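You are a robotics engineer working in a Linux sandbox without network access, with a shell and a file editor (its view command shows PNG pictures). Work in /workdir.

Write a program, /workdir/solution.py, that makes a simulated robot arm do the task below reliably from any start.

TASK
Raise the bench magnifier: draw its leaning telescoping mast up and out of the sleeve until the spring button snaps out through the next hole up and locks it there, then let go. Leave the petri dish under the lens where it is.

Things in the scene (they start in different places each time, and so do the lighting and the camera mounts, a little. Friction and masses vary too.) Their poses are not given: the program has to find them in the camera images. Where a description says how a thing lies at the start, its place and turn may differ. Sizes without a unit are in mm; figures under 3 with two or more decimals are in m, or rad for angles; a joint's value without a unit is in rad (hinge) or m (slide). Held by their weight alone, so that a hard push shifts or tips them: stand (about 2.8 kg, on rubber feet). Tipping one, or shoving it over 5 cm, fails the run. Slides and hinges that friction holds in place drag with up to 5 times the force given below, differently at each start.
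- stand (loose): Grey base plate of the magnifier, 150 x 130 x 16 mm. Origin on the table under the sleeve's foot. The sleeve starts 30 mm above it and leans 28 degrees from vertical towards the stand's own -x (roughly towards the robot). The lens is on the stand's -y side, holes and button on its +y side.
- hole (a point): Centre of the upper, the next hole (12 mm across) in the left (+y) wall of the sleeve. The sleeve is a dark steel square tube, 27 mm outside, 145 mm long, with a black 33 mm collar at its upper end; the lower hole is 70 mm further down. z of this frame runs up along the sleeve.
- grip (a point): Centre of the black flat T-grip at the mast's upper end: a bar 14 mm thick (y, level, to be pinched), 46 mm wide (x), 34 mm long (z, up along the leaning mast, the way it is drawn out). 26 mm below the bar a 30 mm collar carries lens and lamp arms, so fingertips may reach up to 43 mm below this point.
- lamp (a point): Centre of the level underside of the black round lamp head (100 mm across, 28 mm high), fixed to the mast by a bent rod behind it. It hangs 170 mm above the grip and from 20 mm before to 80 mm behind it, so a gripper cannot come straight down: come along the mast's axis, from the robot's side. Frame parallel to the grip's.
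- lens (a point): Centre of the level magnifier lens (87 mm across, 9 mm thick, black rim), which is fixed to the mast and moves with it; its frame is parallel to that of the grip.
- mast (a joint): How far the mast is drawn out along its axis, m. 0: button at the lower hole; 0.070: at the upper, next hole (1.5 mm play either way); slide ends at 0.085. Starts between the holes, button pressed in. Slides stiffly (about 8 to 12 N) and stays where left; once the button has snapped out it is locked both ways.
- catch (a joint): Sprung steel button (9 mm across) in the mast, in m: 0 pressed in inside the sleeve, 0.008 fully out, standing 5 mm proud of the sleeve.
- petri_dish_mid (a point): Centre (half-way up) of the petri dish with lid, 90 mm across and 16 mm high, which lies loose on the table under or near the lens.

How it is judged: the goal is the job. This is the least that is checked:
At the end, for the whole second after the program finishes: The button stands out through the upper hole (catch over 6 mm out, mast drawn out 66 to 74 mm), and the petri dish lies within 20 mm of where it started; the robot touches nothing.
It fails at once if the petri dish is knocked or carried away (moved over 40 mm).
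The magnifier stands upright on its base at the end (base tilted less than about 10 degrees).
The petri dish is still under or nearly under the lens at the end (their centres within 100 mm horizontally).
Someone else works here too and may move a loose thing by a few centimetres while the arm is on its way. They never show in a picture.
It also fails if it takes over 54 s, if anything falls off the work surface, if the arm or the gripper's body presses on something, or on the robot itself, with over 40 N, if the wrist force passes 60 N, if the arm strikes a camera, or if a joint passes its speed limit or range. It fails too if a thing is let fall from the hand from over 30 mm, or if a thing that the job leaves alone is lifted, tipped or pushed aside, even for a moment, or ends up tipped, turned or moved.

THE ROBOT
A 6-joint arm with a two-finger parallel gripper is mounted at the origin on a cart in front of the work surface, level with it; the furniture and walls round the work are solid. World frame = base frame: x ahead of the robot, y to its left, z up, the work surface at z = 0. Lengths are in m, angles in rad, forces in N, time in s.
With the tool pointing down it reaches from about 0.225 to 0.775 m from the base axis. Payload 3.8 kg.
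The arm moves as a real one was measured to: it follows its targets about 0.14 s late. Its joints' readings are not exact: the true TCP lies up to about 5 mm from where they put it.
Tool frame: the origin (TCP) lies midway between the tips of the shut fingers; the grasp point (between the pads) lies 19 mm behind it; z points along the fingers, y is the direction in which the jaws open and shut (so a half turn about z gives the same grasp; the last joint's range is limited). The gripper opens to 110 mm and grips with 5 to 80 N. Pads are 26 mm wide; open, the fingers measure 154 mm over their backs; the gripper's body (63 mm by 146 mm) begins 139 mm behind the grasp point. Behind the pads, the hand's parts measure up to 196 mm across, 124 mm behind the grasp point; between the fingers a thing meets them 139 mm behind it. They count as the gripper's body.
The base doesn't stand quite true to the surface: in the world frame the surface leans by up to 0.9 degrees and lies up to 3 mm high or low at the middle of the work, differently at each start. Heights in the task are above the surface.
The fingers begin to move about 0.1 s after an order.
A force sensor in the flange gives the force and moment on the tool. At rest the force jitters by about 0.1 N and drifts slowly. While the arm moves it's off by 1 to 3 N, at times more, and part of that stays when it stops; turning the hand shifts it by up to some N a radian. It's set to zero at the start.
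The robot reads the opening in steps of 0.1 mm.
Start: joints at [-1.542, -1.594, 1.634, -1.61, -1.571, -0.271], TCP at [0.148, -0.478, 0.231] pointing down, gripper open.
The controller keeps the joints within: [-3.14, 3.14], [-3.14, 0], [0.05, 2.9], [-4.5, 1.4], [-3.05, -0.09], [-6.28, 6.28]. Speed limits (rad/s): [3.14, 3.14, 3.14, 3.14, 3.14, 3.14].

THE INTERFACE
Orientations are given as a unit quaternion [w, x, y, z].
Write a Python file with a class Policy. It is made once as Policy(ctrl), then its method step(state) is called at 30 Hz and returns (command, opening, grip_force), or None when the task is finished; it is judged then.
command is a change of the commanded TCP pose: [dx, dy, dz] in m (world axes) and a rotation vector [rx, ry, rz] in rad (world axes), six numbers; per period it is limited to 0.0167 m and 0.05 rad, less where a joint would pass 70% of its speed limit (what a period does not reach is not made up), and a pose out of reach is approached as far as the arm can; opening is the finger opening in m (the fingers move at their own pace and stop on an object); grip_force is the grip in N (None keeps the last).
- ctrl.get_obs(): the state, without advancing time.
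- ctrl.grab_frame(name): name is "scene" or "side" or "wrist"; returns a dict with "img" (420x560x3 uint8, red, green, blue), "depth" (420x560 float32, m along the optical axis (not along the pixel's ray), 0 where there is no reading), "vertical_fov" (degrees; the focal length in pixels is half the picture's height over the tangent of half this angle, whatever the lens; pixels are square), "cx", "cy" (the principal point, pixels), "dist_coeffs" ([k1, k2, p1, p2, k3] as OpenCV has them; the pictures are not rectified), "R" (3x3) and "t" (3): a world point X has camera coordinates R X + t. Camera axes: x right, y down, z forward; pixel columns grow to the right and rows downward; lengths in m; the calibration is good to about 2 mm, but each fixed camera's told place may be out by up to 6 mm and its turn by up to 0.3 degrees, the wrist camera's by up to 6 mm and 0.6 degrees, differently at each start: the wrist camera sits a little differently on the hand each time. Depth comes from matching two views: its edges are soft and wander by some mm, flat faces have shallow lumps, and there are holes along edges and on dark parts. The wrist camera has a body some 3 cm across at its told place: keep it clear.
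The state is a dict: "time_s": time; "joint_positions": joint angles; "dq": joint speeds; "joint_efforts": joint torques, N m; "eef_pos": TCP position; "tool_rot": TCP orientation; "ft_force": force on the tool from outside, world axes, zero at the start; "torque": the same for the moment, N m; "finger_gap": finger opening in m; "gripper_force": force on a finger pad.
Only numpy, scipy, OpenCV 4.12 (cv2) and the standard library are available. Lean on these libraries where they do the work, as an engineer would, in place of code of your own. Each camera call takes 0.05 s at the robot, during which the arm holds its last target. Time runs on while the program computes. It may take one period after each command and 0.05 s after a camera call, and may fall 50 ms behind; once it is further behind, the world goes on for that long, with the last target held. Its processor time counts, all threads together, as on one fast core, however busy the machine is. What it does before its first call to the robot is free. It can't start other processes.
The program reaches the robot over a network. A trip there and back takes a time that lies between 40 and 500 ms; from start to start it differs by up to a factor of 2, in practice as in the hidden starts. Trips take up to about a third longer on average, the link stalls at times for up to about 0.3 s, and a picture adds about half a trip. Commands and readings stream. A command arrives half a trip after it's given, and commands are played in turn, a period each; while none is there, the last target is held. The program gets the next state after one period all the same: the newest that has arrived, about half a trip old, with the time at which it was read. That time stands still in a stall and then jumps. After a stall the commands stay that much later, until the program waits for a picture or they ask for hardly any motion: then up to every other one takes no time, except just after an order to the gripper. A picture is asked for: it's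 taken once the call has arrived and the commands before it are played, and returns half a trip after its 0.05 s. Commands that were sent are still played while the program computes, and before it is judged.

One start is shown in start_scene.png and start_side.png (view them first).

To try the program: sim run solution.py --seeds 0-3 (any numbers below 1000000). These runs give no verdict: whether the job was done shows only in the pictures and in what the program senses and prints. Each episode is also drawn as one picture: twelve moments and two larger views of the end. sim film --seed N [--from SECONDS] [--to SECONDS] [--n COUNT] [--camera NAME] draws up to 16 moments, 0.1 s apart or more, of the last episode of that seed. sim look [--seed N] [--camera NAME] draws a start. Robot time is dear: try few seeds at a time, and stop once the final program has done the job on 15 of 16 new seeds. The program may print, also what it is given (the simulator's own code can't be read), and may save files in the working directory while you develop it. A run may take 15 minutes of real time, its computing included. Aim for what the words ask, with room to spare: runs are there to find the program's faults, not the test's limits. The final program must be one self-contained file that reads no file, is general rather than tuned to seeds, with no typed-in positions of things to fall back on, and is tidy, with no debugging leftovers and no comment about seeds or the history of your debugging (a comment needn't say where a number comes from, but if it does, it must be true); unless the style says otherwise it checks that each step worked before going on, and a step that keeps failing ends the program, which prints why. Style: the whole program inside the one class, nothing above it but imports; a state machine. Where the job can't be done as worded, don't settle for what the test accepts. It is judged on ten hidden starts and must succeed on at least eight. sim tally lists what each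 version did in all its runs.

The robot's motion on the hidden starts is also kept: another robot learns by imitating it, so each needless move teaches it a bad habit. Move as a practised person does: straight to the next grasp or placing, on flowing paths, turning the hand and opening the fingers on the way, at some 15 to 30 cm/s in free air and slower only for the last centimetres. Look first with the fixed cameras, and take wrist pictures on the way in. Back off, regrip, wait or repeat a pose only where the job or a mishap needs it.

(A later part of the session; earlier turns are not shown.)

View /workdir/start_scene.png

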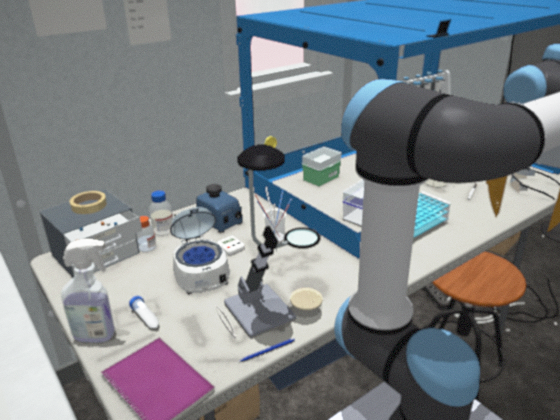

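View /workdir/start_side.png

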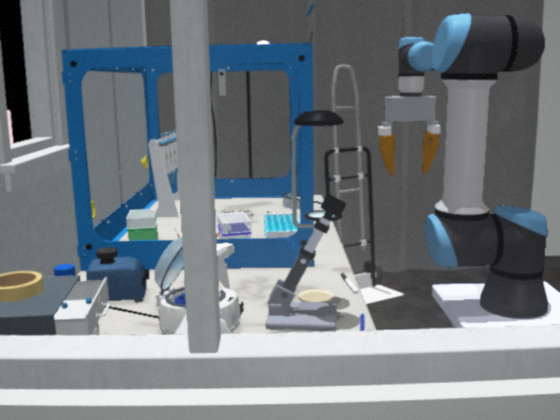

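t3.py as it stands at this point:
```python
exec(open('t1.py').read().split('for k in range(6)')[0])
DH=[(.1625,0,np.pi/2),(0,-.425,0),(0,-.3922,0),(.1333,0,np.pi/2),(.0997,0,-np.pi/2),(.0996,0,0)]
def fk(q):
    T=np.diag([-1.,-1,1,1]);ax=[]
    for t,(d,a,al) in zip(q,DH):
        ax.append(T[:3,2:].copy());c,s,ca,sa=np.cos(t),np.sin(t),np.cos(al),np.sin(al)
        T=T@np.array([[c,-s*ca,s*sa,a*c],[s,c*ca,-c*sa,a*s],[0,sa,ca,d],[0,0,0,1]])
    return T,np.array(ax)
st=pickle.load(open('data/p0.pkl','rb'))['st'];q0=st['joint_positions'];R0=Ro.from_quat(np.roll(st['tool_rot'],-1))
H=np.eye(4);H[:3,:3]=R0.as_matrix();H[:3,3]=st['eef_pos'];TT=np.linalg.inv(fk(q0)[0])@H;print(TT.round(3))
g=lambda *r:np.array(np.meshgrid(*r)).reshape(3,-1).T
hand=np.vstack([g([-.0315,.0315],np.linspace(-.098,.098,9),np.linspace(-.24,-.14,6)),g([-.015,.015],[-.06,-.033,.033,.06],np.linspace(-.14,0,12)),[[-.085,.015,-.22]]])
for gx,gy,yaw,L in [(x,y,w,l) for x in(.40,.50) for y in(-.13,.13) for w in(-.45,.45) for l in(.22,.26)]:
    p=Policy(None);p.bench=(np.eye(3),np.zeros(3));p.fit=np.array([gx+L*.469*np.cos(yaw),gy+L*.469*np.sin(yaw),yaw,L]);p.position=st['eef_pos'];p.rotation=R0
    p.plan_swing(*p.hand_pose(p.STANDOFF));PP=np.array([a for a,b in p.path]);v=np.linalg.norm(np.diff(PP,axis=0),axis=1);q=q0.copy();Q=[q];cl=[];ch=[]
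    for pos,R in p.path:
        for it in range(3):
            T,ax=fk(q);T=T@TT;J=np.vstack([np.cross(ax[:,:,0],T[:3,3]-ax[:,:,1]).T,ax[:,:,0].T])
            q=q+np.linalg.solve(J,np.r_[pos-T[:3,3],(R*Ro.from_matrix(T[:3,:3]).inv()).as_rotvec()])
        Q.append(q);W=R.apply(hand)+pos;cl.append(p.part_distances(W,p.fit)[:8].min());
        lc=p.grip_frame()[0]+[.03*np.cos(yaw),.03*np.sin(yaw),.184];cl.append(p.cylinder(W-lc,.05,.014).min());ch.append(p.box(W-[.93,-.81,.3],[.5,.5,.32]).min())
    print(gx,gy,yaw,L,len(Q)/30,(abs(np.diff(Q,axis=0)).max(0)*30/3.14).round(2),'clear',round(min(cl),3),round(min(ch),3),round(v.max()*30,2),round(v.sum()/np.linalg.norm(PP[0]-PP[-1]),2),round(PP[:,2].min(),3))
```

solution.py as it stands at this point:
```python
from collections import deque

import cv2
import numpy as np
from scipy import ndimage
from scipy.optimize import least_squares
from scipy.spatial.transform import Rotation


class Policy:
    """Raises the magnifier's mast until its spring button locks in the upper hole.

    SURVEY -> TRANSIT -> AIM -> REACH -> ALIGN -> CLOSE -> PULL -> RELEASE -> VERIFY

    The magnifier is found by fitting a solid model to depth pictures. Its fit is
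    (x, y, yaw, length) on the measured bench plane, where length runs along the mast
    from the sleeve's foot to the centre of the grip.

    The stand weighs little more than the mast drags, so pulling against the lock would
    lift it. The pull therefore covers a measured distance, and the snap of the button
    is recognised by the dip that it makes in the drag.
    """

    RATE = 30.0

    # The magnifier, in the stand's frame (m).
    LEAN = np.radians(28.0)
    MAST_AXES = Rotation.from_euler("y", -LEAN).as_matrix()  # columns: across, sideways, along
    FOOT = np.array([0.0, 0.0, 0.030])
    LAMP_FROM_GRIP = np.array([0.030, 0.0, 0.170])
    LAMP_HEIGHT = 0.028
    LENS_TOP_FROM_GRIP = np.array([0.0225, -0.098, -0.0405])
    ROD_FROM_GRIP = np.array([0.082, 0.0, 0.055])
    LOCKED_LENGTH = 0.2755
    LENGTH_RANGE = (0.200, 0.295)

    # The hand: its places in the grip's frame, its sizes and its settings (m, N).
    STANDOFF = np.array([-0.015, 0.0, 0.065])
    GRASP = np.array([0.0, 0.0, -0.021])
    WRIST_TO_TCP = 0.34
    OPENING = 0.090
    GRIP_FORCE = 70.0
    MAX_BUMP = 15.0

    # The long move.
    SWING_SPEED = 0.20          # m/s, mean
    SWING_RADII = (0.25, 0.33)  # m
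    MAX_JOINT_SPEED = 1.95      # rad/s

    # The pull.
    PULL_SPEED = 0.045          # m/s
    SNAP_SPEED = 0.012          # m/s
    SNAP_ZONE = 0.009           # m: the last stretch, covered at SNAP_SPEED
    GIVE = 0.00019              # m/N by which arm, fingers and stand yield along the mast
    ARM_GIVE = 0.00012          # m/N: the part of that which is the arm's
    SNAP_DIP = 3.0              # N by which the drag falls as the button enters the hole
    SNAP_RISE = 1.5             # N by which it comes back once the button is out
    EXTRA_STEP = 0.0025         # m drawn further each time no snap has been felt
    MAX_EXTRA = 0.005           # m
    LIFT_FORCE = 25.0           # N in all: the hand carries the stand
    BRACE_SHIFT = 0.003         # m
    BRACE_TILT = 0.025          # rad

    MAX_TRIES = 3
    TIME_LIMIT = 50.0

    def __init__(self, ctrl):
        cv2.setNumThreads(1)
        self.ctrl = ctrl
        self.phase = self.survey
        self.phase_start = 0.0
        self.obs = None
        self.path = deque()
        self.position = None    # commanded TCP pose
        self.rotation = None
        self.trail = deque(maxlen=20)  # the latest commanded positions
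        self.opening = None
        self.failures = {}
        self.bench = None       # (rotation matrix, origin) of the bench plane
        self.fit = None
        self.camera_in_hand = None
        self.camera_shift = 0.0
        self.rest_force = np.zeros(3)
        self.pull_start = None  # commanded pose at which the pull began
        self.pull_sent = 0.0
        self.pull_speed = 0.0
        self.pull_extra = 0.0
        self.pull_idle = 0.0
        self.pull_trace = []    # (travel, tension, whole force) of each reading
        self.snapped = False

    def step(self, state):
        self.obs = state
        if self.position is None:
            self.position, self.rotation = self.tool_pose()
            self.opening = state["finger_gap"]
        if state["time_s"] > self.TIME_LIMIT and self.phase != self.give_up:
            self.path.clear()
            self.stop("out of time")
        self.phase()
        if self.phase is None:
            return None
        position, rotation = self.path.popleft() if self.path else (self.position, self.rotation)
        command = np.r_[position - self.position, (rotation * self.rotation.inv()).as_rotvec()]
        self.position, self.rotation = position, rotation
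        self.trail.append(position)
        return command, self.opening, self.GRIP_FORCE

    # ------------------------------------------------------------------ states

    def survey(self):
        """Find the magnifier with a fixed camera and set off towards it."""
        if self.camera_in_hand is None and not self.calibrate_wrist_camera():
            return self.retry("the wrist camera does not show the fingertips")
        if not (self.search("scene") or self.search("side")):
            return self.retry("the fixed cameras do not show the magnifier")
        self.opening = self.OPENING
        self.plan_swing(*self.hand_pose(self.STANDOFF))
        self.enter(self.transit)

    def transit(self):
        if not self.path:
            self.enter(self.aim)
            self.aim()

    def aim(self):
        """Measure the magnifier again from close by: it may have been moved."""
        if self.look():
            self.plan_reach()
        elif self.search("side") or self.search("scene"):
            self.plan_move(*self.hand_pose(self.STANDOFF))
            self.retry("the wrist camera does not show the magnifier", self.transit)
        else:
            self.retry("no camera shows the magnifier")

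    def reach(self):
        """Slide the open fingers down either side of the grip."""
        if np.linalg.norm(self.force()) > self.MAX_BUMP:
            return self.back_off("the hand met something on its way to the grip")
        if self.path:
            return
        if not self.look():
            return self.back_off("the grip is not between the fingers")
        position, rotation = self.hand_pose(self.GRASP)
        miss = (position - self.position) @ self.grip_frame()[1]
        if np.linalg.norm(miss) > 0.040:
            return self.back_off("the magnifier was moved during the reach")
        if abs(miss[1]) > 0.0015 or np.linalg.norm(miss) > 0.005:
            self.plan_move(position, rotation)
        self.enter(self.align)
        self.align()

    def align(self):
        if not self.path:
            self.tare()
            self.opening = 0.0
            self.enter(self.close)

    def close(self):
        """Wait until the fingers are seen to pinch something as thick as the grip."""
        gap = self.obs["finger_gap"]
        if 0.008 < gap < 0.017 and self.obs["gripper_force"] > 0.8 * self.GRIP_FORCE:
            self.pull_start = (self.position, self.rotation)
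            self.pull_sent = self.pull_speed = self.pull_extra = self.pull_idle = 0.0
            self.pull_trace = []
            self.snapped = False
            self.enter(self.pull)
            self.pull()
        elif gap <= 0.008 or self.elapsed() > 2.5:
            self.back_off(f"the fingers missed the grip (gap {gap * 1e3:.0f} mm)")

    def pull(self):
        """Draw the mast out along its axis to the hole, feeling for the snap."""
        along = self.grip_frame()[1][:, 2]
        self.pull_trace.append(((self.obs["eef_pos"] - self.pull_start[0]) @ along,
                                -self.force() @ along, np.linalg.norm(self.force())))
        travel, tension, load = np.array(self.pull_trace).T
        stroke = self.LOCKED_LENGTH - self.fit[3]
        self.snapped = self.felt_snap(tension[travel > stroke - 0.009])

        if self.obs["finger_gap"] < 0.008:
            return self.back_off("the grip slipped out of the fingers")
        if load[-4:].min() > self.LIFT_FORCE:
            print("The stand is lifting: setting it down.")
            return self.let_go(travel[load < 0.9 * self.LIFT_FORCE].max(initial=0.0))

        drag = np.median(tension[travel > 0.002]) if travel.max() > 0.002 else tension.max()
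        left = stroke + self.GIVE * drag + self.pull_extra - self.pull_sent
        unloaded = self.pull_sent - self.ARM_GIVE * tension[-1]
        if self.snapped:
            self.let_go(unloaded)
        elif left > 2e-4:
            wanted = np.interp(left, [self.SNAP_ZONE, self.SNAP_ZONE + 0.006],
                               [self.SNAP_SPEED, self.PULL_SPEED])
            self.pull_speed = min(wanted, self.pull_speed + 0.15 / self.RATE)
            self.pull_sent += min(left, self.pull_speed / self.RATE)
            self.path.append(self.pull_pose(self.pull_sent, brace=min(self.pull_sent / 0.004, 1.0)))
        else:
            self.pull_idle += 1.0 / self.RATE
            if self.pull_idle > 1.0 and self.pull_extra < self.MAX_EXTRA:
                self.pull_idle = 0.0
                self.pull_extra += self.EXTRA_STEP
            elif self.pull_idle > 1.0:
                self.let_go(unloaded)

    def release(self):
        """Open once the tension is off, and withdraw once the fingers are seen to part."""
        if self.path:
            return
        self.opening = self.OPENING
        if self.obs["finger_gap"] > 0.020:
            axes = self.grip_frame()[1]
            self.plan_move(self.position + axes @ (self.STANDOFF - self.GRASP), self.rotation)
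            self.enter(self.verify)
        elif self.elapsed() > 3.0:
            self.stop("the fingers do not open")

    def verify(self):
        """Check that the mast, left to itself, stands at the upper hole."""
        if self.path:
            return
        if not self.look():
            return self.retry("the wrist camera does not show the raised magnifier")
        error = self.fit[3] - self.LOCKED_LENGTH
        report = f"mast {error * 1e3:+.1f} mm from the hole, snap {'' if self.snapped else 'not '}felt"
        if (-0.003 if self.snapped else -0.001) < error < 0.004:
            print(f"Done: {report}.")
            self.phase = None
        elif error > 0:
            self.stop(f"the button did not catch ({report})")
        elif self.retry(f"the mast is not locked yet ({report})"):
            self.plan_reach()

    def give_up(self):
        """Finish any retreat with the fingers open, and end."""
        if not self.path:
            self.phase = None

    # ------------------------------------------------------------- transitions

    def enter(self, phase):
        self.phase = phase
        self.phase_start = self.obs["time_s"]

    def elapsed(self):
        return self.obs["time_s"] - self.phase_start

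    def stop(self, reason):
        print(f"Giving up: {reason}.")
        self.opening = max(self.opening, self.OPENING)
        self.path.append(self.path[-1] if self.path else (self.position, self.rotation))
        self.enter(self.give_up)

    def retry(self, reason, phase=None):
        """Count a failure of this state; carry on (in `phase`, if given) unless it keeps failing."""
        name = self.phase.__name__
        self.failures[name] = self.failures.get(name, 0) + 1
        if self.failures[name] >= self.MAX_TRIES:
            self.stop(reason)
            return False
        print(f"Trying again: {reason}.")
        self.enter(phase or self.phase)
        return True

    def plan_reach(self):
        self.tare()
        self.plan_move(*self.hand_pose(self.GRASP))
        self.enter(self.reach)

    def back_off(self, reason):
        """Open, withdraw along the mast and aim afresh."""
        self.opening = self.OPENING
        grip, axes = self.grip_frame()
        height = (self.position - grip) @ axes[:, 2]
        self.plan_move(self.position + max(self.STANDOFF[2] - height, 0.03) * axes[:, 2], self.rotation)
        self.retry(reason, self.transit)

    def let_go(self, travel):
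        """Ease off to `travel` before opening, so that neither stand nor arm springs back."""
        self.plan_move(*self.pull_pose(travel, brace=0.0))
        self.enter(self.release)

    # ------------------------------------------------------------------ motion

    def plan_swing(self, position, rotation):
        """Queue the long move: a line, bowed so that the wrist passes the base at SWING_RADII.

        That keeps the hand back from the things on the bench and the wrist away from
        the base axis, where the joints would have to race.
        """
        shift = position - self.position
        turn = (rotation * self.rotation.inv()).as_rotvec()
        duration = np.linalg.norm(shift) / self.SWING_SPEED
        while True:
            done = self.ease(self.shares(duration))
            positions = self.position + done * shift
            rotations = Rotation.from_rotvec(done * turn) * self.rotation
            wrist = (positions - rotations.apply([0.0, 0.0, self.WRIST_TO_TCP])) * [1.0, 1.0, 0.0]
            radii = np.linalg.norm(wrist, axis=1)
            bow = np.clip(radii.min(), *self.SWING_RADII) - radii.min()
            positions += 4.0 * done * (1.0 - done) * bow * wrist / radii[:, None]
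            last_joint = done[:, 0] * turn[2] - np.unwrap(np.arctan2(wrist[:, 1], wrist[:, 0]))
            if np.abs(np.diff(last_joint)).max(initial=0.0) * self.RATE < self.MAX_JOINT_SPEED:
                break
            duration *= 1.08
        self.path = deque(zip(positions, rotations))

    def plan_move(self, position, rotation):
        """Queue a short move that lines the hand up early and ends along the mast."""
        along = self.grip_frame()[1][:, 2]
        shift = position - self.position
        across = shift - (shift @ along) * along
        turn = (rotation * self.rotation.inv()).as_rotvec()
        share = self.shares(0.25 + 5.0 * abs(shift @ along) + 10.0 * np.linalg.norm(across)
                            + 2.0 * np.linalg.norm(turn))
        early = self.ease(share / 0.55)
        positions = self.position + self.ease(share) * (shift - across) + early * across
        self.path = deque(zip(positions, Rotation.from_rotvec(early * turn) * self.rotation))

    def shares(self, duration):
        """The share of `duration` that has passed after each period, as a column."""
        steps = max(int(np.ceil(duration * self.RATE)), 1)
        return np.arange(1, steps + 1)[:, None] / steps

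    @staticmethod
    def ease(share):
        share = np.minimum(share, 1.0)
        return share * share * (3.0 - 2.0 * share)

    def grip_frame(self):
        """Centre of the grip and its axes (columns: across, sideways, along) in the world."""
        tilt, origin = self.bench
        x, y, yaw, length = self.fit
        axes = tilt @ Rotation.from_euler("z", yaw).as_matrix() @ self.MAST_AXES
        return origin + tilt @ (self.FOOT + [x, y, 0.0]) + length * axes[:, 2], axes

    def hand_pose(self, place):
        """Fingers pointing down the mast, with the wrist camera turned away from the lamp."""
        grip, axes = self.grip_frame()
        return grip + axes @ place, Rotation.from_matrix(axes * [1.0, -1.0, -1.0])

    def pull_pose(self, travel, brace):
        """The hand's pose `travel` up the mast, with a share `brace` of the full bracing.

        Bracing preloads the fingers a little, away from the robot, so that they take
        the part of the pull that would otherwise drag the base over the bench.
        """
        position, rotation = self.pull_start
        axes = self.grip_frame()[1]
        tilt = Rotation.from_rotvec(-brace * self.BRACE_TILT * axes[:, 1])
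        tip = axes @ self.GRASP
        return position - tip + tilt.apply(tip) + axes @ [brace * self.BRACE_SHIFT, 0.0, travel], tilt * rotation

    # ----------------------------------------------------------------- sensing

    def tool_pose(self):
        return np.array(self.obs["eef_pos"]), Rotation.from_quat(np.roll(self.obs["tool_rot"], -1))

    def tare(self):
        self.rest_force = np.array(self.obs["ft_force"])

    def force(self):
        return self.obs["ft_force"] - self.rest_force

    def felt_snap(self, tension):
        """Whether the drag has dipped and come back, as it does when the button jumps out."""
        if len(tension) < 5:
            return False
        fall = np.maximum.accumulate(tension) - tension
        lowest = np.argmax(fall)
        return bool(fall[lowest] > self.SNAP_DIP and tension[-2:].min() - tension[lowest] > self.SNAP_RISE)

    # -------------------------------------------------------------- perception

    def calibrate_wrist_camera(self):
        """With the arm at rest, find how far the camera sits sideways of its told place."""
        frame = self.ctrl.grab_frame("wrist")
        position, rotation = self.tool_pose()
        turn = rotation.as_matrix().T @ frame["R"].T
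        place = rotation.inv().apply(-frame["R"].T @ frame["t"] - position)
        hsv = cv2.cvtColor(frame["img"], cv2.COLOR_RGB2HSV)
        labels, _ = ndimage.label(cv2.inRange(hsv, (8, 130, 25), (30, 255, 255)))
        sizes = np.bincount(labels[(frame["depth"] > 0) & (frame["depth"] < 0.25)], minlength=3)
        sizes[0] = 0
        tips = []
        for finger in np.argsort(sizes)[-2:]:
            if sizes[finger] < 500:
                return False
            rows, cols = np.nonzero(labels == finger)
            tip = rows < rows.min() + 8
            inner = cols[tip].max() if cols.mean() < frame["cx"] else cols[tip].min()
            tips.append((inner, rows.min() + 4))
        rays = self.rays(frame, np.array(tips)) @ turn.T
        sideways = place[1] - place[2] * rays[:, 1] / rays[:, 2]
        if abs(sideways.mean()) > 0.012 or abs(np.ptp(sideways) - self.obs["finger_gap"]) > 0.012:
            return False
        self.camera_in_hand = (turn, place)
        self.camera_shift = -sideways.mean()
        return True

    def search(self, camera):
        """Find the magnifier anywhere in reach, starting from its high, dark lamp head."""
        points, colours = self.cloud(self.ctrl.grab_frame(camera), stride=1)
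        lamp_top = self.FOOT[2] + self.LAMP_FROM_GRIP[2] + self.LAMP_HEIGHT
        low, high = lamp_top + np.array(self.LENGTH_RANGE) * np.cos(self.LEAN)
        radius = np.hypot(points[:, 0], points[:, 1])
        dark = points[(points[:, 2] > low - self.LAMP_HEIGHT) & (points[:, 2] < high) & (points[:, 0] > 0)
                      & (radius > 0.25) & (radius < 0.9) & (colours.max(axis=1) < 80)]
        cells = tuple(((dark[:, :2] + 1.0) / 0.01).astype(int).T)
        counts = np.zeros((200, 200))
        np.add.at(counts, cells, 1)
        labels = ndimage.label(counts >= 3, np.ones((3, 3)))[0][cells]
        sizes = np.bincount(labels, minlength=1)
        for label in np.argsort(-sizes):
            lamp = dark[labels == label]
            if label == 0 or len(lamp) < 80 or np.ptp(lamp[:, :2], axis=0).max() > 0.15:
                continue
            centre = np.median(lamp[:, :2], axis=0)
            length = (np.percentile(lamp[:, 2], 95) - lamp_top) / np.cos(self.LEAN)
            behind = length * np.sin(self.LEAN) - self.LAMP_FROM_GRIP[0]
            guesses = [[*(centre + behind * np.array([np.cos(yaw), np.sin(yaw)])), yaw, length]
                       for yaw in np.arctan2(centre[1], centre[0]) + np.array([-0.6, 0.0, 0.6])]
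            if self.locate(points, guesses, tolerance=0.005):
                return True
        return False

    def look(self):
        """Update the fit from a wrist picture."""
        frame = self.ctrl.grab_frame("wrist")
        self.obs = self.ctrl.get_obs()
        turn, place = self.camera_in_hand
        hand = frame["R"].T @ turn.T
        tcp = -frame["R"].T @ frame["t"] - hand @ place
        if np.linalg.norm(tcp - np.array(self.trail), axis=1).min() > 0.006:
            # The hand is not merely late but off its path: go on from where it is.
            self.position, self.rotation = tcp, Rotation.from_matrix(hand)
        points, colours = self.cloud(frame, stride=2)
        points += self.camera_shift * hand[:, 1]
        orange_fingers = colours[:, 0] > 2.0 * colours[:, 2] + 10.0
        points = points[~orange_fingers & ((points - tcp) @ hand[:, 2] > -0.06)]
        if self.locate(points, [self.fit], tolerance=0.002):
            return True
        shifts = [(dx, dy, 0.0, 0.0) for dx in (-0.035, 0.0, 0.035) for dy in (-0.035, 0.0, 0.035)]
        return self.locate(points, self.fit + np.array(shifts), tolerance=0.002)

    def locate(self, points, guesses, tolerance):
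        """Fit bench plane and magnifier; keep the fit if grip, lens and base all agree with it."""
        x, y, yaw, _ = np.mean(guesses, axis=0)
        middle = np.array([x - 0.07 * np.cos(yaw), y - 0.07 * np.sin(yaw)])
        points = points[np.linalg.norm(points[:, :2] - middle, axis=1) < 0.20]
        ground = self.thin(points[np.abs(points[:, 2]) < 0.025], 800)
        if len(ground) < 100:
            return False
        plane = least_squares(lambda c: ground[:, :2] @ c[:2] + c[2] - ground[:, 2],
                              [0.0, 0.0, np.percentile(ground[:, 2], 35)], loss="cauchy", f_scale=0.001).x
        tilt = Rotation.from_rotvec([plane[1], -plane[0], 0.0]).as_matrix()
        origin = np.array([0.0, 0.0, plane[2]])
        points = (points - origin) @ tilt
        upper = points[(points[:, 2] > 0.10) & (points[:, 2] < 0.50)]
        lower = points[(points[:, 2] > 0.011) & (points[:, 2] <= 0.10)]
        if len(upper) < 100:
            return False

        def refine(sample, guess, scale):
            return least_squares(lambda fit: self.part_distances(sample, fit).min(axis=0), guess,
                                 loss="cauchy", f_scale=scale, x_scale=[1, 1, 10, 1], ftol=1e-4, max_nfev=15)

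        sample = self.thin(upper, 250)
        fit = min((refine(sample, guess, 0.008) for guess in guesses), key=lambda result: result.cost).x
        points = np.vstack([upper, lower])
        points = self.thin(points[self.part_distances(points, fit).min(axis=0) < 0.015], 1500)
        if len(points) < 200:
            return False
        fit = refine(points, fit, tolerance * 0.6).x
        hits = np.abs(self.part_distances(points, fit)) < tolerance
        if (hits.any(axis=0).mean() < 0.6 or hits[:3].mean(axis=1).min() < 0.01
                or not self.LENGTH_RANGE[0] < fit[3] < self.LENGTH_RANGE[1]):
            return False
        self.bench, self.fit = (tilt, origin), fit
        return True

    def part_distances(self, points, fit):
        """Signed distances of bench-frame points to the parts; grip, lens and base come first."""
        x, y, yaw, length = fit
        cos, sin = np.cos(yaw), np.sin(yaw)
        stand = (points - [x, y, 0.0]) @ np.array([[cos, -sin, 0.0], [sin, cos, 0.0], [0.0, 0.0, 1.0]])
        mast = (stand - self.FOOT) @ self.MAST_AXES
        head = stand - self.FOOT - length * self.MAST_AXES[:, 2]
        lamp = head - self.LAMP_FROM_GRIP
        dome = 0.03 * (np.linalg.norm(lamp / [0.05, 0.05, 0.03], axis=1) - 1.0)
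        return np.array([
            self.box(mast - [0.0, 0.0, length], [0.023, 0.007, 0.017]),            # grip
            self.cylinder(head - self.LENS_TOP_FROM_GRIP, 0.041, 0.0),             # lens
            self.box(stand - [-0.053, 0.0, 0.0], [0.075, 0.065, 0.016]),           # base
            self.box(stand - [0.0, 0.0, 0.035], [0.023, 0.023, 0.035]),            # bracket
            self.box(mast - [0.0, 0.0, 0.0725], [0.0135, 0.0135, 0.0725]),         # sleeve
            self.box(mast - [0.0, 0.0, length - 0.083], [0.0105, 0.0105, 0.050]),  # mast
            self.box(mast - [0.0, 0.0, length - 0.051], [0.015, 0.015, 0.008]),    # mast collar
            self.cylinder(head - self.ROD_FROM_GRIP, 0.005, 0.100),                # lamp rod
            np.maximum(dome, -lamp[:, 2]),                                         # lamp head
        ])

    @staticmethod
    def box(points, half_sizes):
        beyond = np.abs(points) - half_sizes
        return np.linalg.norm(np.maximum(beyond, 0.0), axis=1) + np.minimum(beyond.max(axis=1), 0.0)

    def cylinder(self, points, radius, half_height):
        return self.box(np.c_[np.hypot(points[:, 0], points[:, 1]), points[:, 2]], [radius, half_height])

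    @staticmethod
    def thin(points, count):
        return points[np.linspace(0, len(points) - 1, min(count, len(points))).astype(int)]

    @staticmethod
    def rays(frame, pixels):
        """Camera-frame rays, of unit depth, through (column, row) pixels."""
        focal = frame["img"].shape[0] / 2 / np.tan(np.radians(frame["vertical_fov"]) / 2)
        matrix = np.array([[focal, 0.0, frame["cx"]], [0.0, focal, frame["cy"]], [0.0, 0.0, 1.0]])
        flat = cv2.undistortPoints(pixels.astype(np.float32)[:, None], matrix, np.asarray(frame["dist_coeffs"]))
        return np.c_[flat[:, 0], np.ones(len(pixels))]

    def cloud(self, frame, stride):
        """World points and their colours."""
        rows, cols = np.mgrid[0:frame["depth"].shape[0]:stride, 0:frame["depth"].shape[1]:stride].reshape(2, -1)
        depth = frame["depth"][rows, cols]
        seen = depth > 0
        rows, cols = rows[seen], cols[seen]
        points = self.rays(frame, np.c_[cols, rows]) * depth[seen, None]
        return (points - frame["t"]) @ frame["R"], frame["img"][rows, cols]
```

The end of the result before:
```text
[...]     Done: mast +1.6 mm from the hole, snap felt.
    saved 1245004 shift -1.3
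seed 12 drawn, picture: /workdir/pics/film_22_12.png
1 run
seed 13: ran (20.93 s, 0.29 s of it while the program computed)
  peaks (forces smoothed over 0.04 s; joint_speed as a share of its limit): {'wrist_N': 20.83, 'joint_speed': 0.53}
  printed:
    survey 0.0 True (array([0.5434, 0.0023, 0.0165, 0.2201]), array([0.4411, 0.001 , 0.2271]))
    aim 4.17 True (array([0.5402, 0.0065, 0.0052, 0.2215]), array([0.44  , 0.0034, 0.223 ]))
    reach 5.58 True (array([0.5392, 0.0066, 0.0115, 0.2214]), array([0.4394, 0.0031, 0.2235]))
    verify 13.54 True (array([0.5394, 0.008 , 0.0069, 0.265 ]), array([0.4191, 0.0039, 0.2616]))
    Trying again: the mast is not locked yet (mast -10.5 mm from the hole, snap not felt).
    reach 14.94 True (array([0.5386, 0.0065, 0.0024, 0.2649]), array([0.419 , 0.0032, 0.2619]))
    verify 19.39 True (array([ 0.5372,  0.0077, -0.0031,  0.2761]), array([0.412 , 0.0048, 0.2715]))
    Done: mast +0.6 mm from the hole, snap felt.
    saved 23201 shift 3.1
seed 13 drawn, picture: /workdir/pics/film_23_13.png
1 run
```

```bash
cd /workdir; sed -i 's/for w in(-.45,.45) for l in(.22,.26)/for w in(-.9,.9) for l in(.235,)/; s/for y in(-.13,.13)/for y in(-.12,0,.14)/; s/round(PP\[:,2\].min(),3))/q.round(2))/' t3.py; python3 t3.py | tail -12; for s in $(seq 200 223); do sim look --seed $s --camera scene; done | tail -2; ls pics | head -50
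```

View /workdir/pics/film_21_11.png

```text
0.4 -0.12 -0.9 0.235 3.966666666666667 [0.29 0.15 0.1  0.12 0.18 0.56] clear 0.025 0.101 0.19 1.01 [-0.36 -2.17  2.08 -1.91 -1.82  3.63]
0.4 -0.12 0.9 0.235 2.033333333333333 [0.1  0.11 0.06 0.15 0.12 0.3 ] clear 0.054 0.044 0.3 1.05 [-1.15 -1.86  1.75 -1.22 -1.14  1.04]
0.4 0 -0.9 0.235 4.866666666666666 [0.35 0.14 0.09 0.11 0.19 0.57] clear 0.013 0.09 0.23 1.02 [ 0.09 -2.06  2.   -1.79 -1.98  4.08]
0.4 0 0.9 0.235 2.566666666666667 [0.11 0.09 0.05 0.11 0.11 0.27] clear 0.055 0.077 0.3 1.0 [-0.96 -2.06  1.89 -1.25 -1.1   1.24]
0.4 0.14 -0.9 0.235 5.966666666666667 [0.4  0.12 0.08 0.12 0.19 0.59] clear 0.007 0.09 0.26 1.03 [ 0.5  -1.83  1.81 -1.65 -2.05  4.52]
0.4 0.14 0.9 0.235 3.2 [0.18 0.11 0.05 0.11 0.1  0.31] clear 0.055 0.102 0.3 1.0 [-0.58 -2.19  2.   -1.43 -1.08  1.67]
0.5 -0.12 -0.9 0.235 3.8 [0.28 0.12 0.1  0.15 0.18 0.59] clear 0.04 0.061 0.2 1.0 [-0.26 -1.89  1.93 -2.02 -1.86  3.73]
0.5 -0.12 0.9 0.235 2.3666666666666667 [0.16 0.16 0.1  0.16 0.12 0.33] clear 0.053 -0.015 0.33 1.18 [-0.93 -1.68  1.63 -1.39 -1.1   1.28]
0.5 0 -0.9 0.235 4.533333333333333 [0.33 0.13 0.08 0.15 0.18 0.58] clear 0.035 0.091 0.2 1.0 [ 0.07 -1.82  1.85 -1.9  -1.97  4.05]
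0.5 0 0.9 0.235 2.8 [0.16 0.11 0.07 0.12 0.11 0.31] clear 0.055 0.076 0.29 1.04 [-0.74 -1.83  1.78 -1.49 -1.08  1.49]
0.5 0.14 -0.9 0.235 5.033333333333333 [0.39 0.14 0.1  0.16 0.19 0.62] clear 0.029 0.095 0.24 1.0 [ 0.39 -1.64  1.67 -1.75 -2.04  4.4 ]
0.5 0.14 0.9 0.235 3.4 [0.19 0.09 0.05 0.14 0.1  0.32] clear 0.055 0.084 0.29 1.0 [-0.42 -1.91  1.88 -1.67 -1.1   1.86]
picture: /workdir/pics/look_23.png
picture: /workdir/pics/look_24.png
film_11_1.png
film_11_2.png
film_11_3.png
film_11_4.png
film_17_10.png
film_17_5.png
film_17_6.png
film_17_7.png
film_17_8.png
film_17_9.png
film_20_10.png
film_20_4.png
film_20_5.png
film_21_11.png
film_22_12.png
film_23_13.png
film_7_0.png
look_1.png
look_10.png
look_11.png
look_12.png
look_13.png
look_14.png
look_15.png
look_16.png
look_17.png
look_18.png
look_19.png
look_2.png
look_20.png
look_21.png
look_22.png
look_23.png
look_24.png
look_3.png
look_4.png
look_5.png
look_6.png
look_7.png
look_8.png
look_9.png
```

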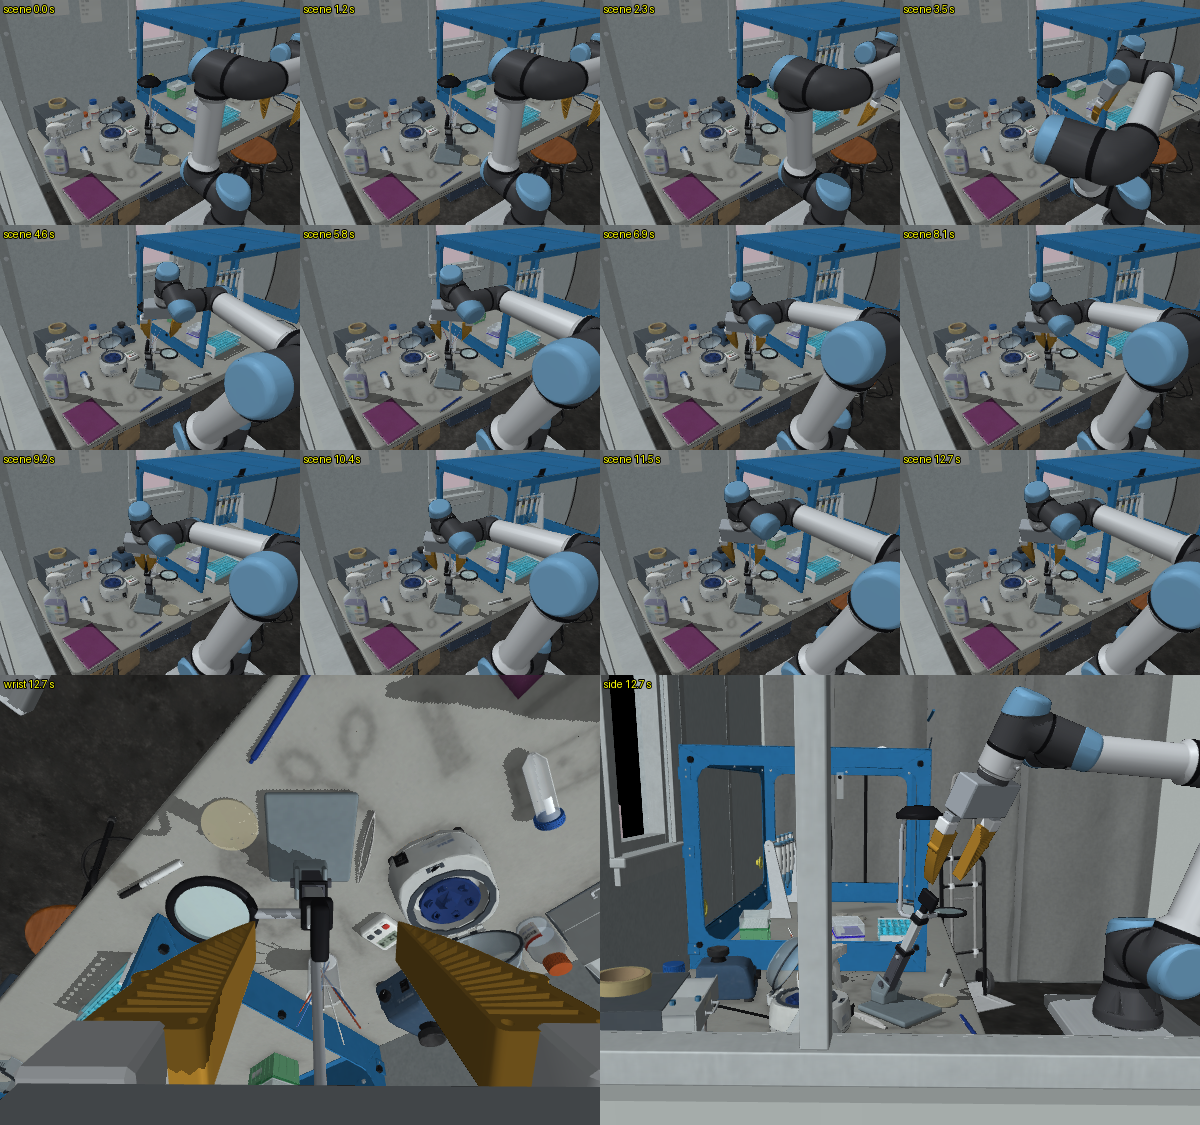

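```bash
cd /workdir; python3 -c "
import cv2,numpy as np
I=[cv2.imread(f'pics/look_{i}.png') for i in range(1,25)];print(I[0].shape)
I=[cv2.resize(i,(560,420))[110:360,160:400] for i in I]
cv2.imwrite('o.png',cv2.resize(np.vstack([np.hstack(I[r*6:r*6+6]) for r in range(4)]),None,fx=1.3,fy=1.3))"
```

View /workdir/o.png

```text
(420, 560, 3)
```

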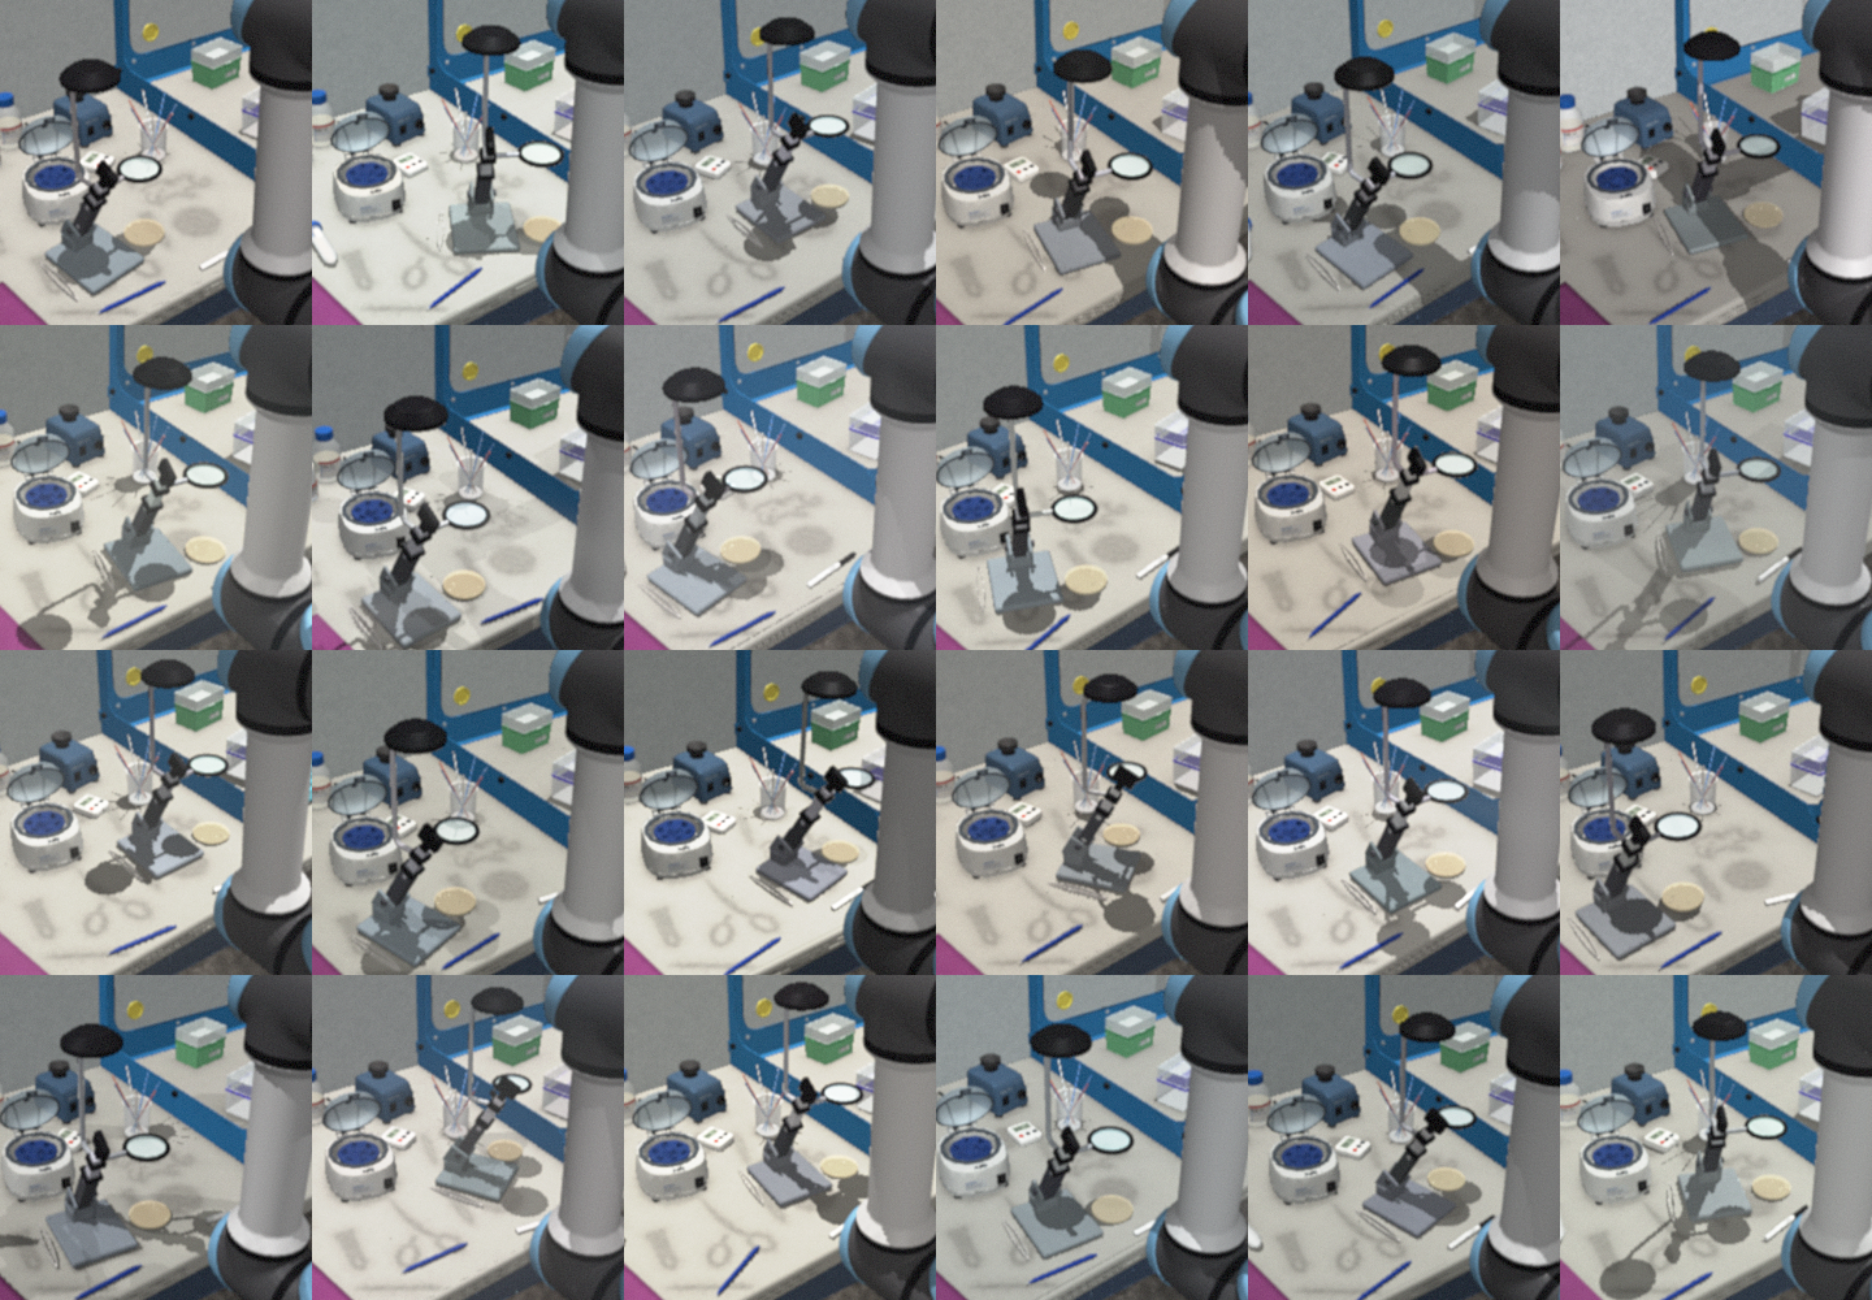

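```bash
cd /workdir; python3 - <<'E'
s=open('solution.py').read()
def rep(a,b):
    global s
    assert s.count(a)==1,a
    s=s.replace(a,b)
rep("""        the base axis, where the joints would have to race.
""","""        the base axis, where the joints would have to race. If the magnifier faces away
        from the oncoming hand, the end of the line also curves round the lamp.
""")
rep("""        duration = np.linalg.norm(shift) / self.SWING_SPEED
""","""        front = -np.array([np.cos(self.fit[2]), np.sin(self.fit[2]), 0.0])
        berth = front * np.interp(front @ shift / np.linalg.norm(shift), [-0.1, 0.5], [0.0, self.LAMP_BERTH])
        duration = np.linalg.norm(shift) / self.SWING_SPEED
""")
rep("positions = self.position + done * shift\n","positions = self.position + done * shift + 9.5 * done**3 * (1.0 - done) * berth\n")
rep("    MAX_JOINT_SPEED","    LAMP_BERTH = 0.04           # m\n    MAX_JOINT_SPEED")
open('solution.py','w').write(s)
E
sed -i 's/for w in(-.9,.9)/for w in(-.85,-.5,.65)/; s/\[-.06,-.033,.033,.06\]/[-.07,-.045,.045,.07]/; s/for x in(.40,.50)/for x in(.42,.50)/' t3.py; python3 t3.py | tail -18
```

```text
0.42 -0.12 -0.85 0.235 4.033333333333333 [0.3  0.16 0.11 0.12 0.17 0.56] clear 0.037 0.096 0.21 1.01 [-0.36 -2.13  2.07 -1.95 -1.79  3.58]
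0.42 -0.12 -0.5 0.235 3.1 [0.26 0.17 0.12 0.14 0.13 0.56] clear 0.043 0.085 0.23 1.0 [-0.67 -2.27  2.13 -1.91 -1.49  2.99]
0.42 -0.12 0.65 0.235 2.1 [0.09 0.08 0.05 0.12 0.13 0.35] clear 0.061 0.056 0.29 1.01 [-1.14 -1.96  1.85 -1.34 -1.1   1.32]
0.42 0 -0.85 0.235 5.3 [0.35 0.14 0.09 0.11 0.18 0.55] clear 0.025 0.079 0.24 1.02 [ 0.07 -2.04  2.   -1.84 -1.95  4.  ]
0.42 0 -0.5 0.235 4.133333333333334 [0.32 0.16 0.1  0.14 0.16 0.55] clear 0.035 0.077 0.25 1.02 [-0.15 -2.21  2.11 -1.93 -1.73  3.45]
0.42 0 0.65 0.235 2.6 [0.13 0.11 0.07 0.1  0.11 0.32] clear 0.061 0.085 0.3 1.0 [-0.93 -2.15  1.97 -1.38 -1.08  1.56]
0.42 0.14 -0.85 0.235 6.5 [0.41 0.12 0.08 0.11 0.19 0.58] clear 0.025 0.077 0.28 1.03 [ 0.47 -1.82  1.81 -1.7  -2.04  4.43]
0.42 0.14 -0.5 0.235 5.466666666666667 [0.39 0.13 0.08 0.14 0.18 0.57] clear 0.033 0.078 0.28 1.03 [ 0.37 -1.99  1.98 -1.88 -1.94  3.95]
0.42 0.14 0.65 0.235 3.2333333333333334 [0.22 0.12 0.06 0.16 0.1  0.39] clear 0.061 0.106 0.3 1.0 [-0.48 -2.24  2.06 -1.62 -1.13  2.07]
0.5 -0.12 -0.85 0.235 3.8 [0.29 0.14 0.1  0.16 0.18 0.59] clear 0.048 0.069 0.21 1.0 [-0.28 -1.91  1.95 -2.03 -1.83  3.66]
0.5 -0.12 -0.5 0.235 3.1666666666666665 [0.25 0.13 0.1  0.18 0.14 0.58] clear 0.049 0.047 0.24 1.0 [-0.49 -2.03  2.03 -2.07 -1.57  3.15]
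0.5 -0.12 0.65 0.235 2.3666666666666667 [0.14 0.12 0.07 0.13 0.12 0.36] clear 0.061 0.012 0.29 1.08 [-0.95 -1.8   1.77 -1.52 -1.08  1.54]
0.5 0 -0.85 0.235 4.5 [0.35 0.14 0.09 0.15 0.19 0.6 ] clear 0.045 0.084 0.22 1.01 [ 0.05 -1.84  1.88 -1.93 -1.95  3.98]
0.5 0 -0.5 0.235 3.7666666666666666 [0.32 0.14 0.09 0.19 0.17 0.59] clear 0.048 0.082 0.24 1.0 [-0.11 -1.99  2.   -2.04 -1.75  3.49]
0.5 0 0.65 0.235 2.8333333333333335 [0.16 0.09 0.04 0.13 0.11 0.35] clear 0.061 0.064 0.29 1.01 [-0.73 -1.95  1.9  -1.62 -1.09  1.79]
0.5 0.14 -0.85 0.235 5.4 [0.4  0.13 0.09 0.14 0.19 0.61] clear 0.04 0.085 0.26 1.01 [ 0.39 -1.67  1.7  -1.78 -2.03  4.34]
0.5 0.14 -0.5 0.235 4.533333333333333 [0.38 0.14 0.08 0.18 0.18 0.61] clear 0.046 0.09 0.26 1.0 [ 0.3  -1.83  1.88 -1.98 -1.91  3.88]
0.5 0.14 0.65 0.235 3.433333333333333 [0.2  0.09 0.05 0.16 0.09 0.38] clear 0.061 0.071 0.3 1.0 [-0.35 -2.    1.97 -1.82 -1.16  2.2 ]
```

```bash
cd /workdir; python3 - <<'E'
s=open('solution.py').read()
def rep(a,b):
    global s
    assert s.count(a)==1,a
    s=s.replace(a,b)
def blk(a,b,n):
    global s
    i=s.index(a);j=s.index(b,i);s=s[:i]+n+s[j:]
blk("        duration = np.linalg.norm(shift) / self.SWING_SPEED","    def plan_move(",'''        done = np.linspace(0.0, 1.0, 200)[:, None]
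        positions = self.position + done * shift + 9.5 * done**3 * (1.0 - done) * berth
        pointing = (Rotation.from_rotvec(done * turn) * self.rotation).apply([0.0, 0.0, 1.0])
        wrist = (positions - self.WRIST_TO_TCP * pointing) * [1.0, 1.0, 0.0]
        radii = np.linalg.norm(wrist, axis=1)
        bow = np.clip(radii.min(), *self.SWING_RADII) - radii.min()
        positions += 4.0 * done * (1.0 - done) * bow * wrist / radii[:, None]

        # Each stretch takes as long as the hand's travel or the last joint's turn needs.
        last_joint = done[:, 0] * turn[2] - np.unwrap(np.arctan2(wrist[:, 1], wrist[:, 0]))
        clock = np.r_[0.0, np.cumsum(np.maximum(
            np.linalg.norm(np.diff(positions, axis=0), axis=1) / self.SWING_SPEED,
            np.maximum(np.abs(np.diff(last_joint)) / self.JOINT_SPEED,
                       np.linalg.norm(turn) * np.diff(done[:, 0]) / self.TURN_SPEED)))]
        duration = clock[-1] + self.RAMP_TIME
        time = self.shares(duration)[:, 0] * duration
        pace = np.cumsum(self.ease(time / self.RAMP_TIME) * self.ease((duration - time) / self.RAMP_TIME))
        route = make_interp_spline(clock, np.c_[positions, done * turn], k=1)(pace / pace[-1] * clock[-1])
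        self.path = deque(zip(route[:, :3], Rotation.from_rotvec(route[:, 3:]) * self.rotation))

''')
rep("from scipy.optimize","from scipy.interpolate import make_interp_spline\nfrom scipy.optimize")
rep("    SWING_SPEED = 0.20          # m/s, mean\n","    SWING_SPEED = 0.27          # m/s\n    TURN_SPEED = 1.3            # rad/s\n    JOINT_SPEED = 1.8           # rad/s\n    RAMP_TIME = 0.65            # s\n")
rep("    MAX_JOINT_SPEED = 1.95      # rad/s\n","")
open('solution.py','w').write(s)
E
python3 t3.py | tail -18;cat solution.py tail.py > dbg.py; sim run dbg.py --seeds 209,215,219
```

```text
0.42 -0.12 -0.85 0.235 3.1333333333333333 [0.33 0.2  0.14 0.12 0.22 0.59] clear 0.037 0.096 0.24 1.01 [-0.36 -2.13  2.07 -1.95 -1.79  3.58]
0.42 -0.12 -0.5 0.235 2.8 [0.29 0.19 0.13 0.15 0.15 0.55] clear 0.043 0.085 0.25 1.0 [-0.67 -2.27  2.13 -1.91 -1.49  2.99]
0.42 -0.12 0.65 0.235 2.2333333333333334 [0.11 0.08 0.06 0.13 0.13 0.37] clear 0.061 0.056 0.27 1.01 [-1.14 -1.96  1.85 -1.34 -1.1   1.32]
0.42 0 -0.85 0.235 3.3333333333333335 [0.37 0.19 0.14 0.1  0.22 0.64] clear 0.025 0.079 0.27 1.02 [ 0.07 -2.04  2.   -1.84 -1.95  4.  ]
0.42 0 -0.5 0.235 3.1 [0.37 0.18 0.13 0.13 0.22 0.58] clear 0.035 0.077 0.27 1.02 [-0.15 -2.21  2.11 -1.93 -1.73  3.45]
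0.42 0 0.65 0.235 2.6 [0.15 0.1  0.07 0.11 0.11 0.37] clear 0.061 0.085 0.27 1.0 [-0.93 -2.15  1.97 -1.38 -1.08  1.56]
0.42 0.14 -0.85 0.235 3.6333333333333333 [0.42 0.22 0.16 0.1  0.21 0.7 ] clear 0.025 0.077 0.27 1.03 [ 0.47 -1.82  1.81 -1.7  -2.04  4.43]
0.42 0.14 -0.5 0.235 3.433333333333333 [0.42 0.16 0.11 0.13 0.23 0.64] clear 0.033 0.078 0.27 1.03 [ 0.37 -1.99  1.98 -1.88 -1.94  3.95]
0.42 0.14 0.65 0.235 3.066666666666667 [0.28 0.11 0.07 0.22 0.09 0.49] clear 0.061 0.106 0.27 1.0 [-0.48 -2.24  2.06 -1.62 -1.13  2.07]
0.5 -0.12 -0.85 0.235 3.066666666666667 [0.32 0.16 0.12 0.15 0.22 0.6 ] clear 0.048 0.069 0.24 1.0 [-0.28 -1.91  1.95 -2.03 -1.83  3.66]
0.5 -0.12 -0.5 0.235 2.7666666666666666 [0.29 0.14 0.11 0.18 0.17 0.58] clear 0.049 0.046 0.27 1.0 [-0.49 -2.03  2.03 -2.07 -1.57  3.15]
0.5 -0.12 0.65 0.235 2.533333333333333 [0.16 0.12 0.07 0.14 0.13 0.39] clear 0.061 0.012 0.27 1.08 [-0.95 -1.8   1.77 -1.52 -1.08  1.54]
0.5 0 -0.85 0.235 3.2333333333333334 [0.37 0.22 0.15 0.14 0.23 0.66] clear 0.045 0.084 0.27 1.01 [ 0.05 -1.84  1.88 -1.93 -1.95  3.98]
0.5 0 -0.5 0.235 3.066666666666667 [0.37 0.16 0.1  0.19 0.22 0.61] clear 0.048 0.082 0.27 1.0 [-0.11 -1.99  2.   -2.04 -1.75  3.49]
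0.5 0 0.65 0.235 2.7666666666666666 [0.19 0.09 0.05 0.17 0.11 0.41] clear 0.061 0.064 0.27 1.01 [-0.73 -1.95  1.9  -1.62 -1.09  1.79]
0.5 0.14 -0.85 0.235 3.533333333333333 [0.4  0.26 0.22 0.13 0.22 0.68] clear 0.04 0.085 0.27 1.01 [ 0.39 -1.67  1.7  -1.78 -2.03  4.34]
0.5 0.14 -0.5 0.235 3.433333333333333 [0.4  0.21 0.13 0.18 0.24 0.64] clear 0.046 0.09 0.27 1.0 [ 0.3  -1.83  1.88 -1.98 -1.91  3.88]
0.5 0.14 0.65 0.235 3.2 [0.24 0.1  0.06 0.21 0.08 0.43] clear 0.061 0.071 0.27 1.0 [-0.35 -2.    1.97 -1.82 -1.16  2.2 ]
seed 209: ran (13.16 s, 0.23 s of it while the program computed)
  peaks (forces smoothed over 0.04 s; joint_speed as a share of its limit): {'wrist_N': 19.46, 'joint_speed': 0.62}
  printed:
    survey 0.0 True (array([ 0.5602,  0.0681, -0.4211,  0.2194]), array([0.4673, 0.1115, 0.2263]))
    aim 4.88 True (array([ 0.557 ,  0.0655, -0.4376,  0.2195]), array([0.4677, 0.1106, 0.2231]))
    reach 6.34 True (array([ 0.5565,  0.0659, -0.4308,  0.2194]), array([0.4671, 0.1103, 0.2234]))
    verify 11.63 True (array([ 0.556 ,  0.065 , -0.4414,  0.2774]), array([0.4436, 0.1221, 0.2745]))
    Done: mast +1.9 mm from the hole, snap felt.
    saved 681183 shift -1.6
seed 215: ran (12.46 s, 0.3 s of it while the program computed)
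  peaks (forces smoothed over 0.04 s; joint_speed as a share of its limit): {'wrist_N': 19.89, 'joint_speed': 0.4}
  printed:
    survey 0.0 True (array([ 0.5746, -0.0479,  0.6204,  0.2259]), array([ 0.4906, -0.1087,  0.2331]))
    aim 4.15 True (array([ 0.5779, -0.0436,  0.6029,  0.2264]), array([ 0.4909, -0.1042,  0.2253]))
    reach 5.72 True (array([ 0.5761, -0.0445,  0.6036,  0.2263]), array([ 0.4896, -0.1047,  0.2244]))
    verify 10.94 True (array([ 0.5776, -0.0437,  0.5955,  0.2773]), array([ 0.4703, -0.1169,  0.2704]))
    Done: mast +1.8 mm from the hole, snap felt.
    saved 478729 shift -1.0
seed 219: ran (11.67 s, 0.28 s of it while the program computed)
  peaks (forces smoothed over 0.04 s; joint_speed as a share of its limit): {'wrist_N': 19.78, 'joint_speed': 0.4}
  printed:
    survey 0.0 True (array([ 0.6104, -0.0973,  0.5624,  0.2351]), array([ 0.5146, -0.1576,  0.2314]))
    aim 3.92 True (array([ 0.6117, -0.103 ,  0.5192,  0.2356]), array([ 0.5156, -0.1611,  0.2351]))
    reach 5.58 True (array([ 0.6112, -0.1035,  0.5146,  0.2357]), array([ 0.5151, -0.1608,  0.2345]))
    verify 10.17 True (array([ 0.6109, -0.1028,  0.5133,  0.2766]), array([ 0.4976, -0.1701,  0.2714]))
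    Done: mast +1.1 mm from the hole, snap felt.
    saved 972613 shift 0.3
seed 209 drawn, picture: /workdir/pics/film_26_209.png
seed 215 drawn, picture: /workdir/pics/film_26_215.png
seed 219 drawn, picture: /workdir/pics/film_26_219.png
3 run
```

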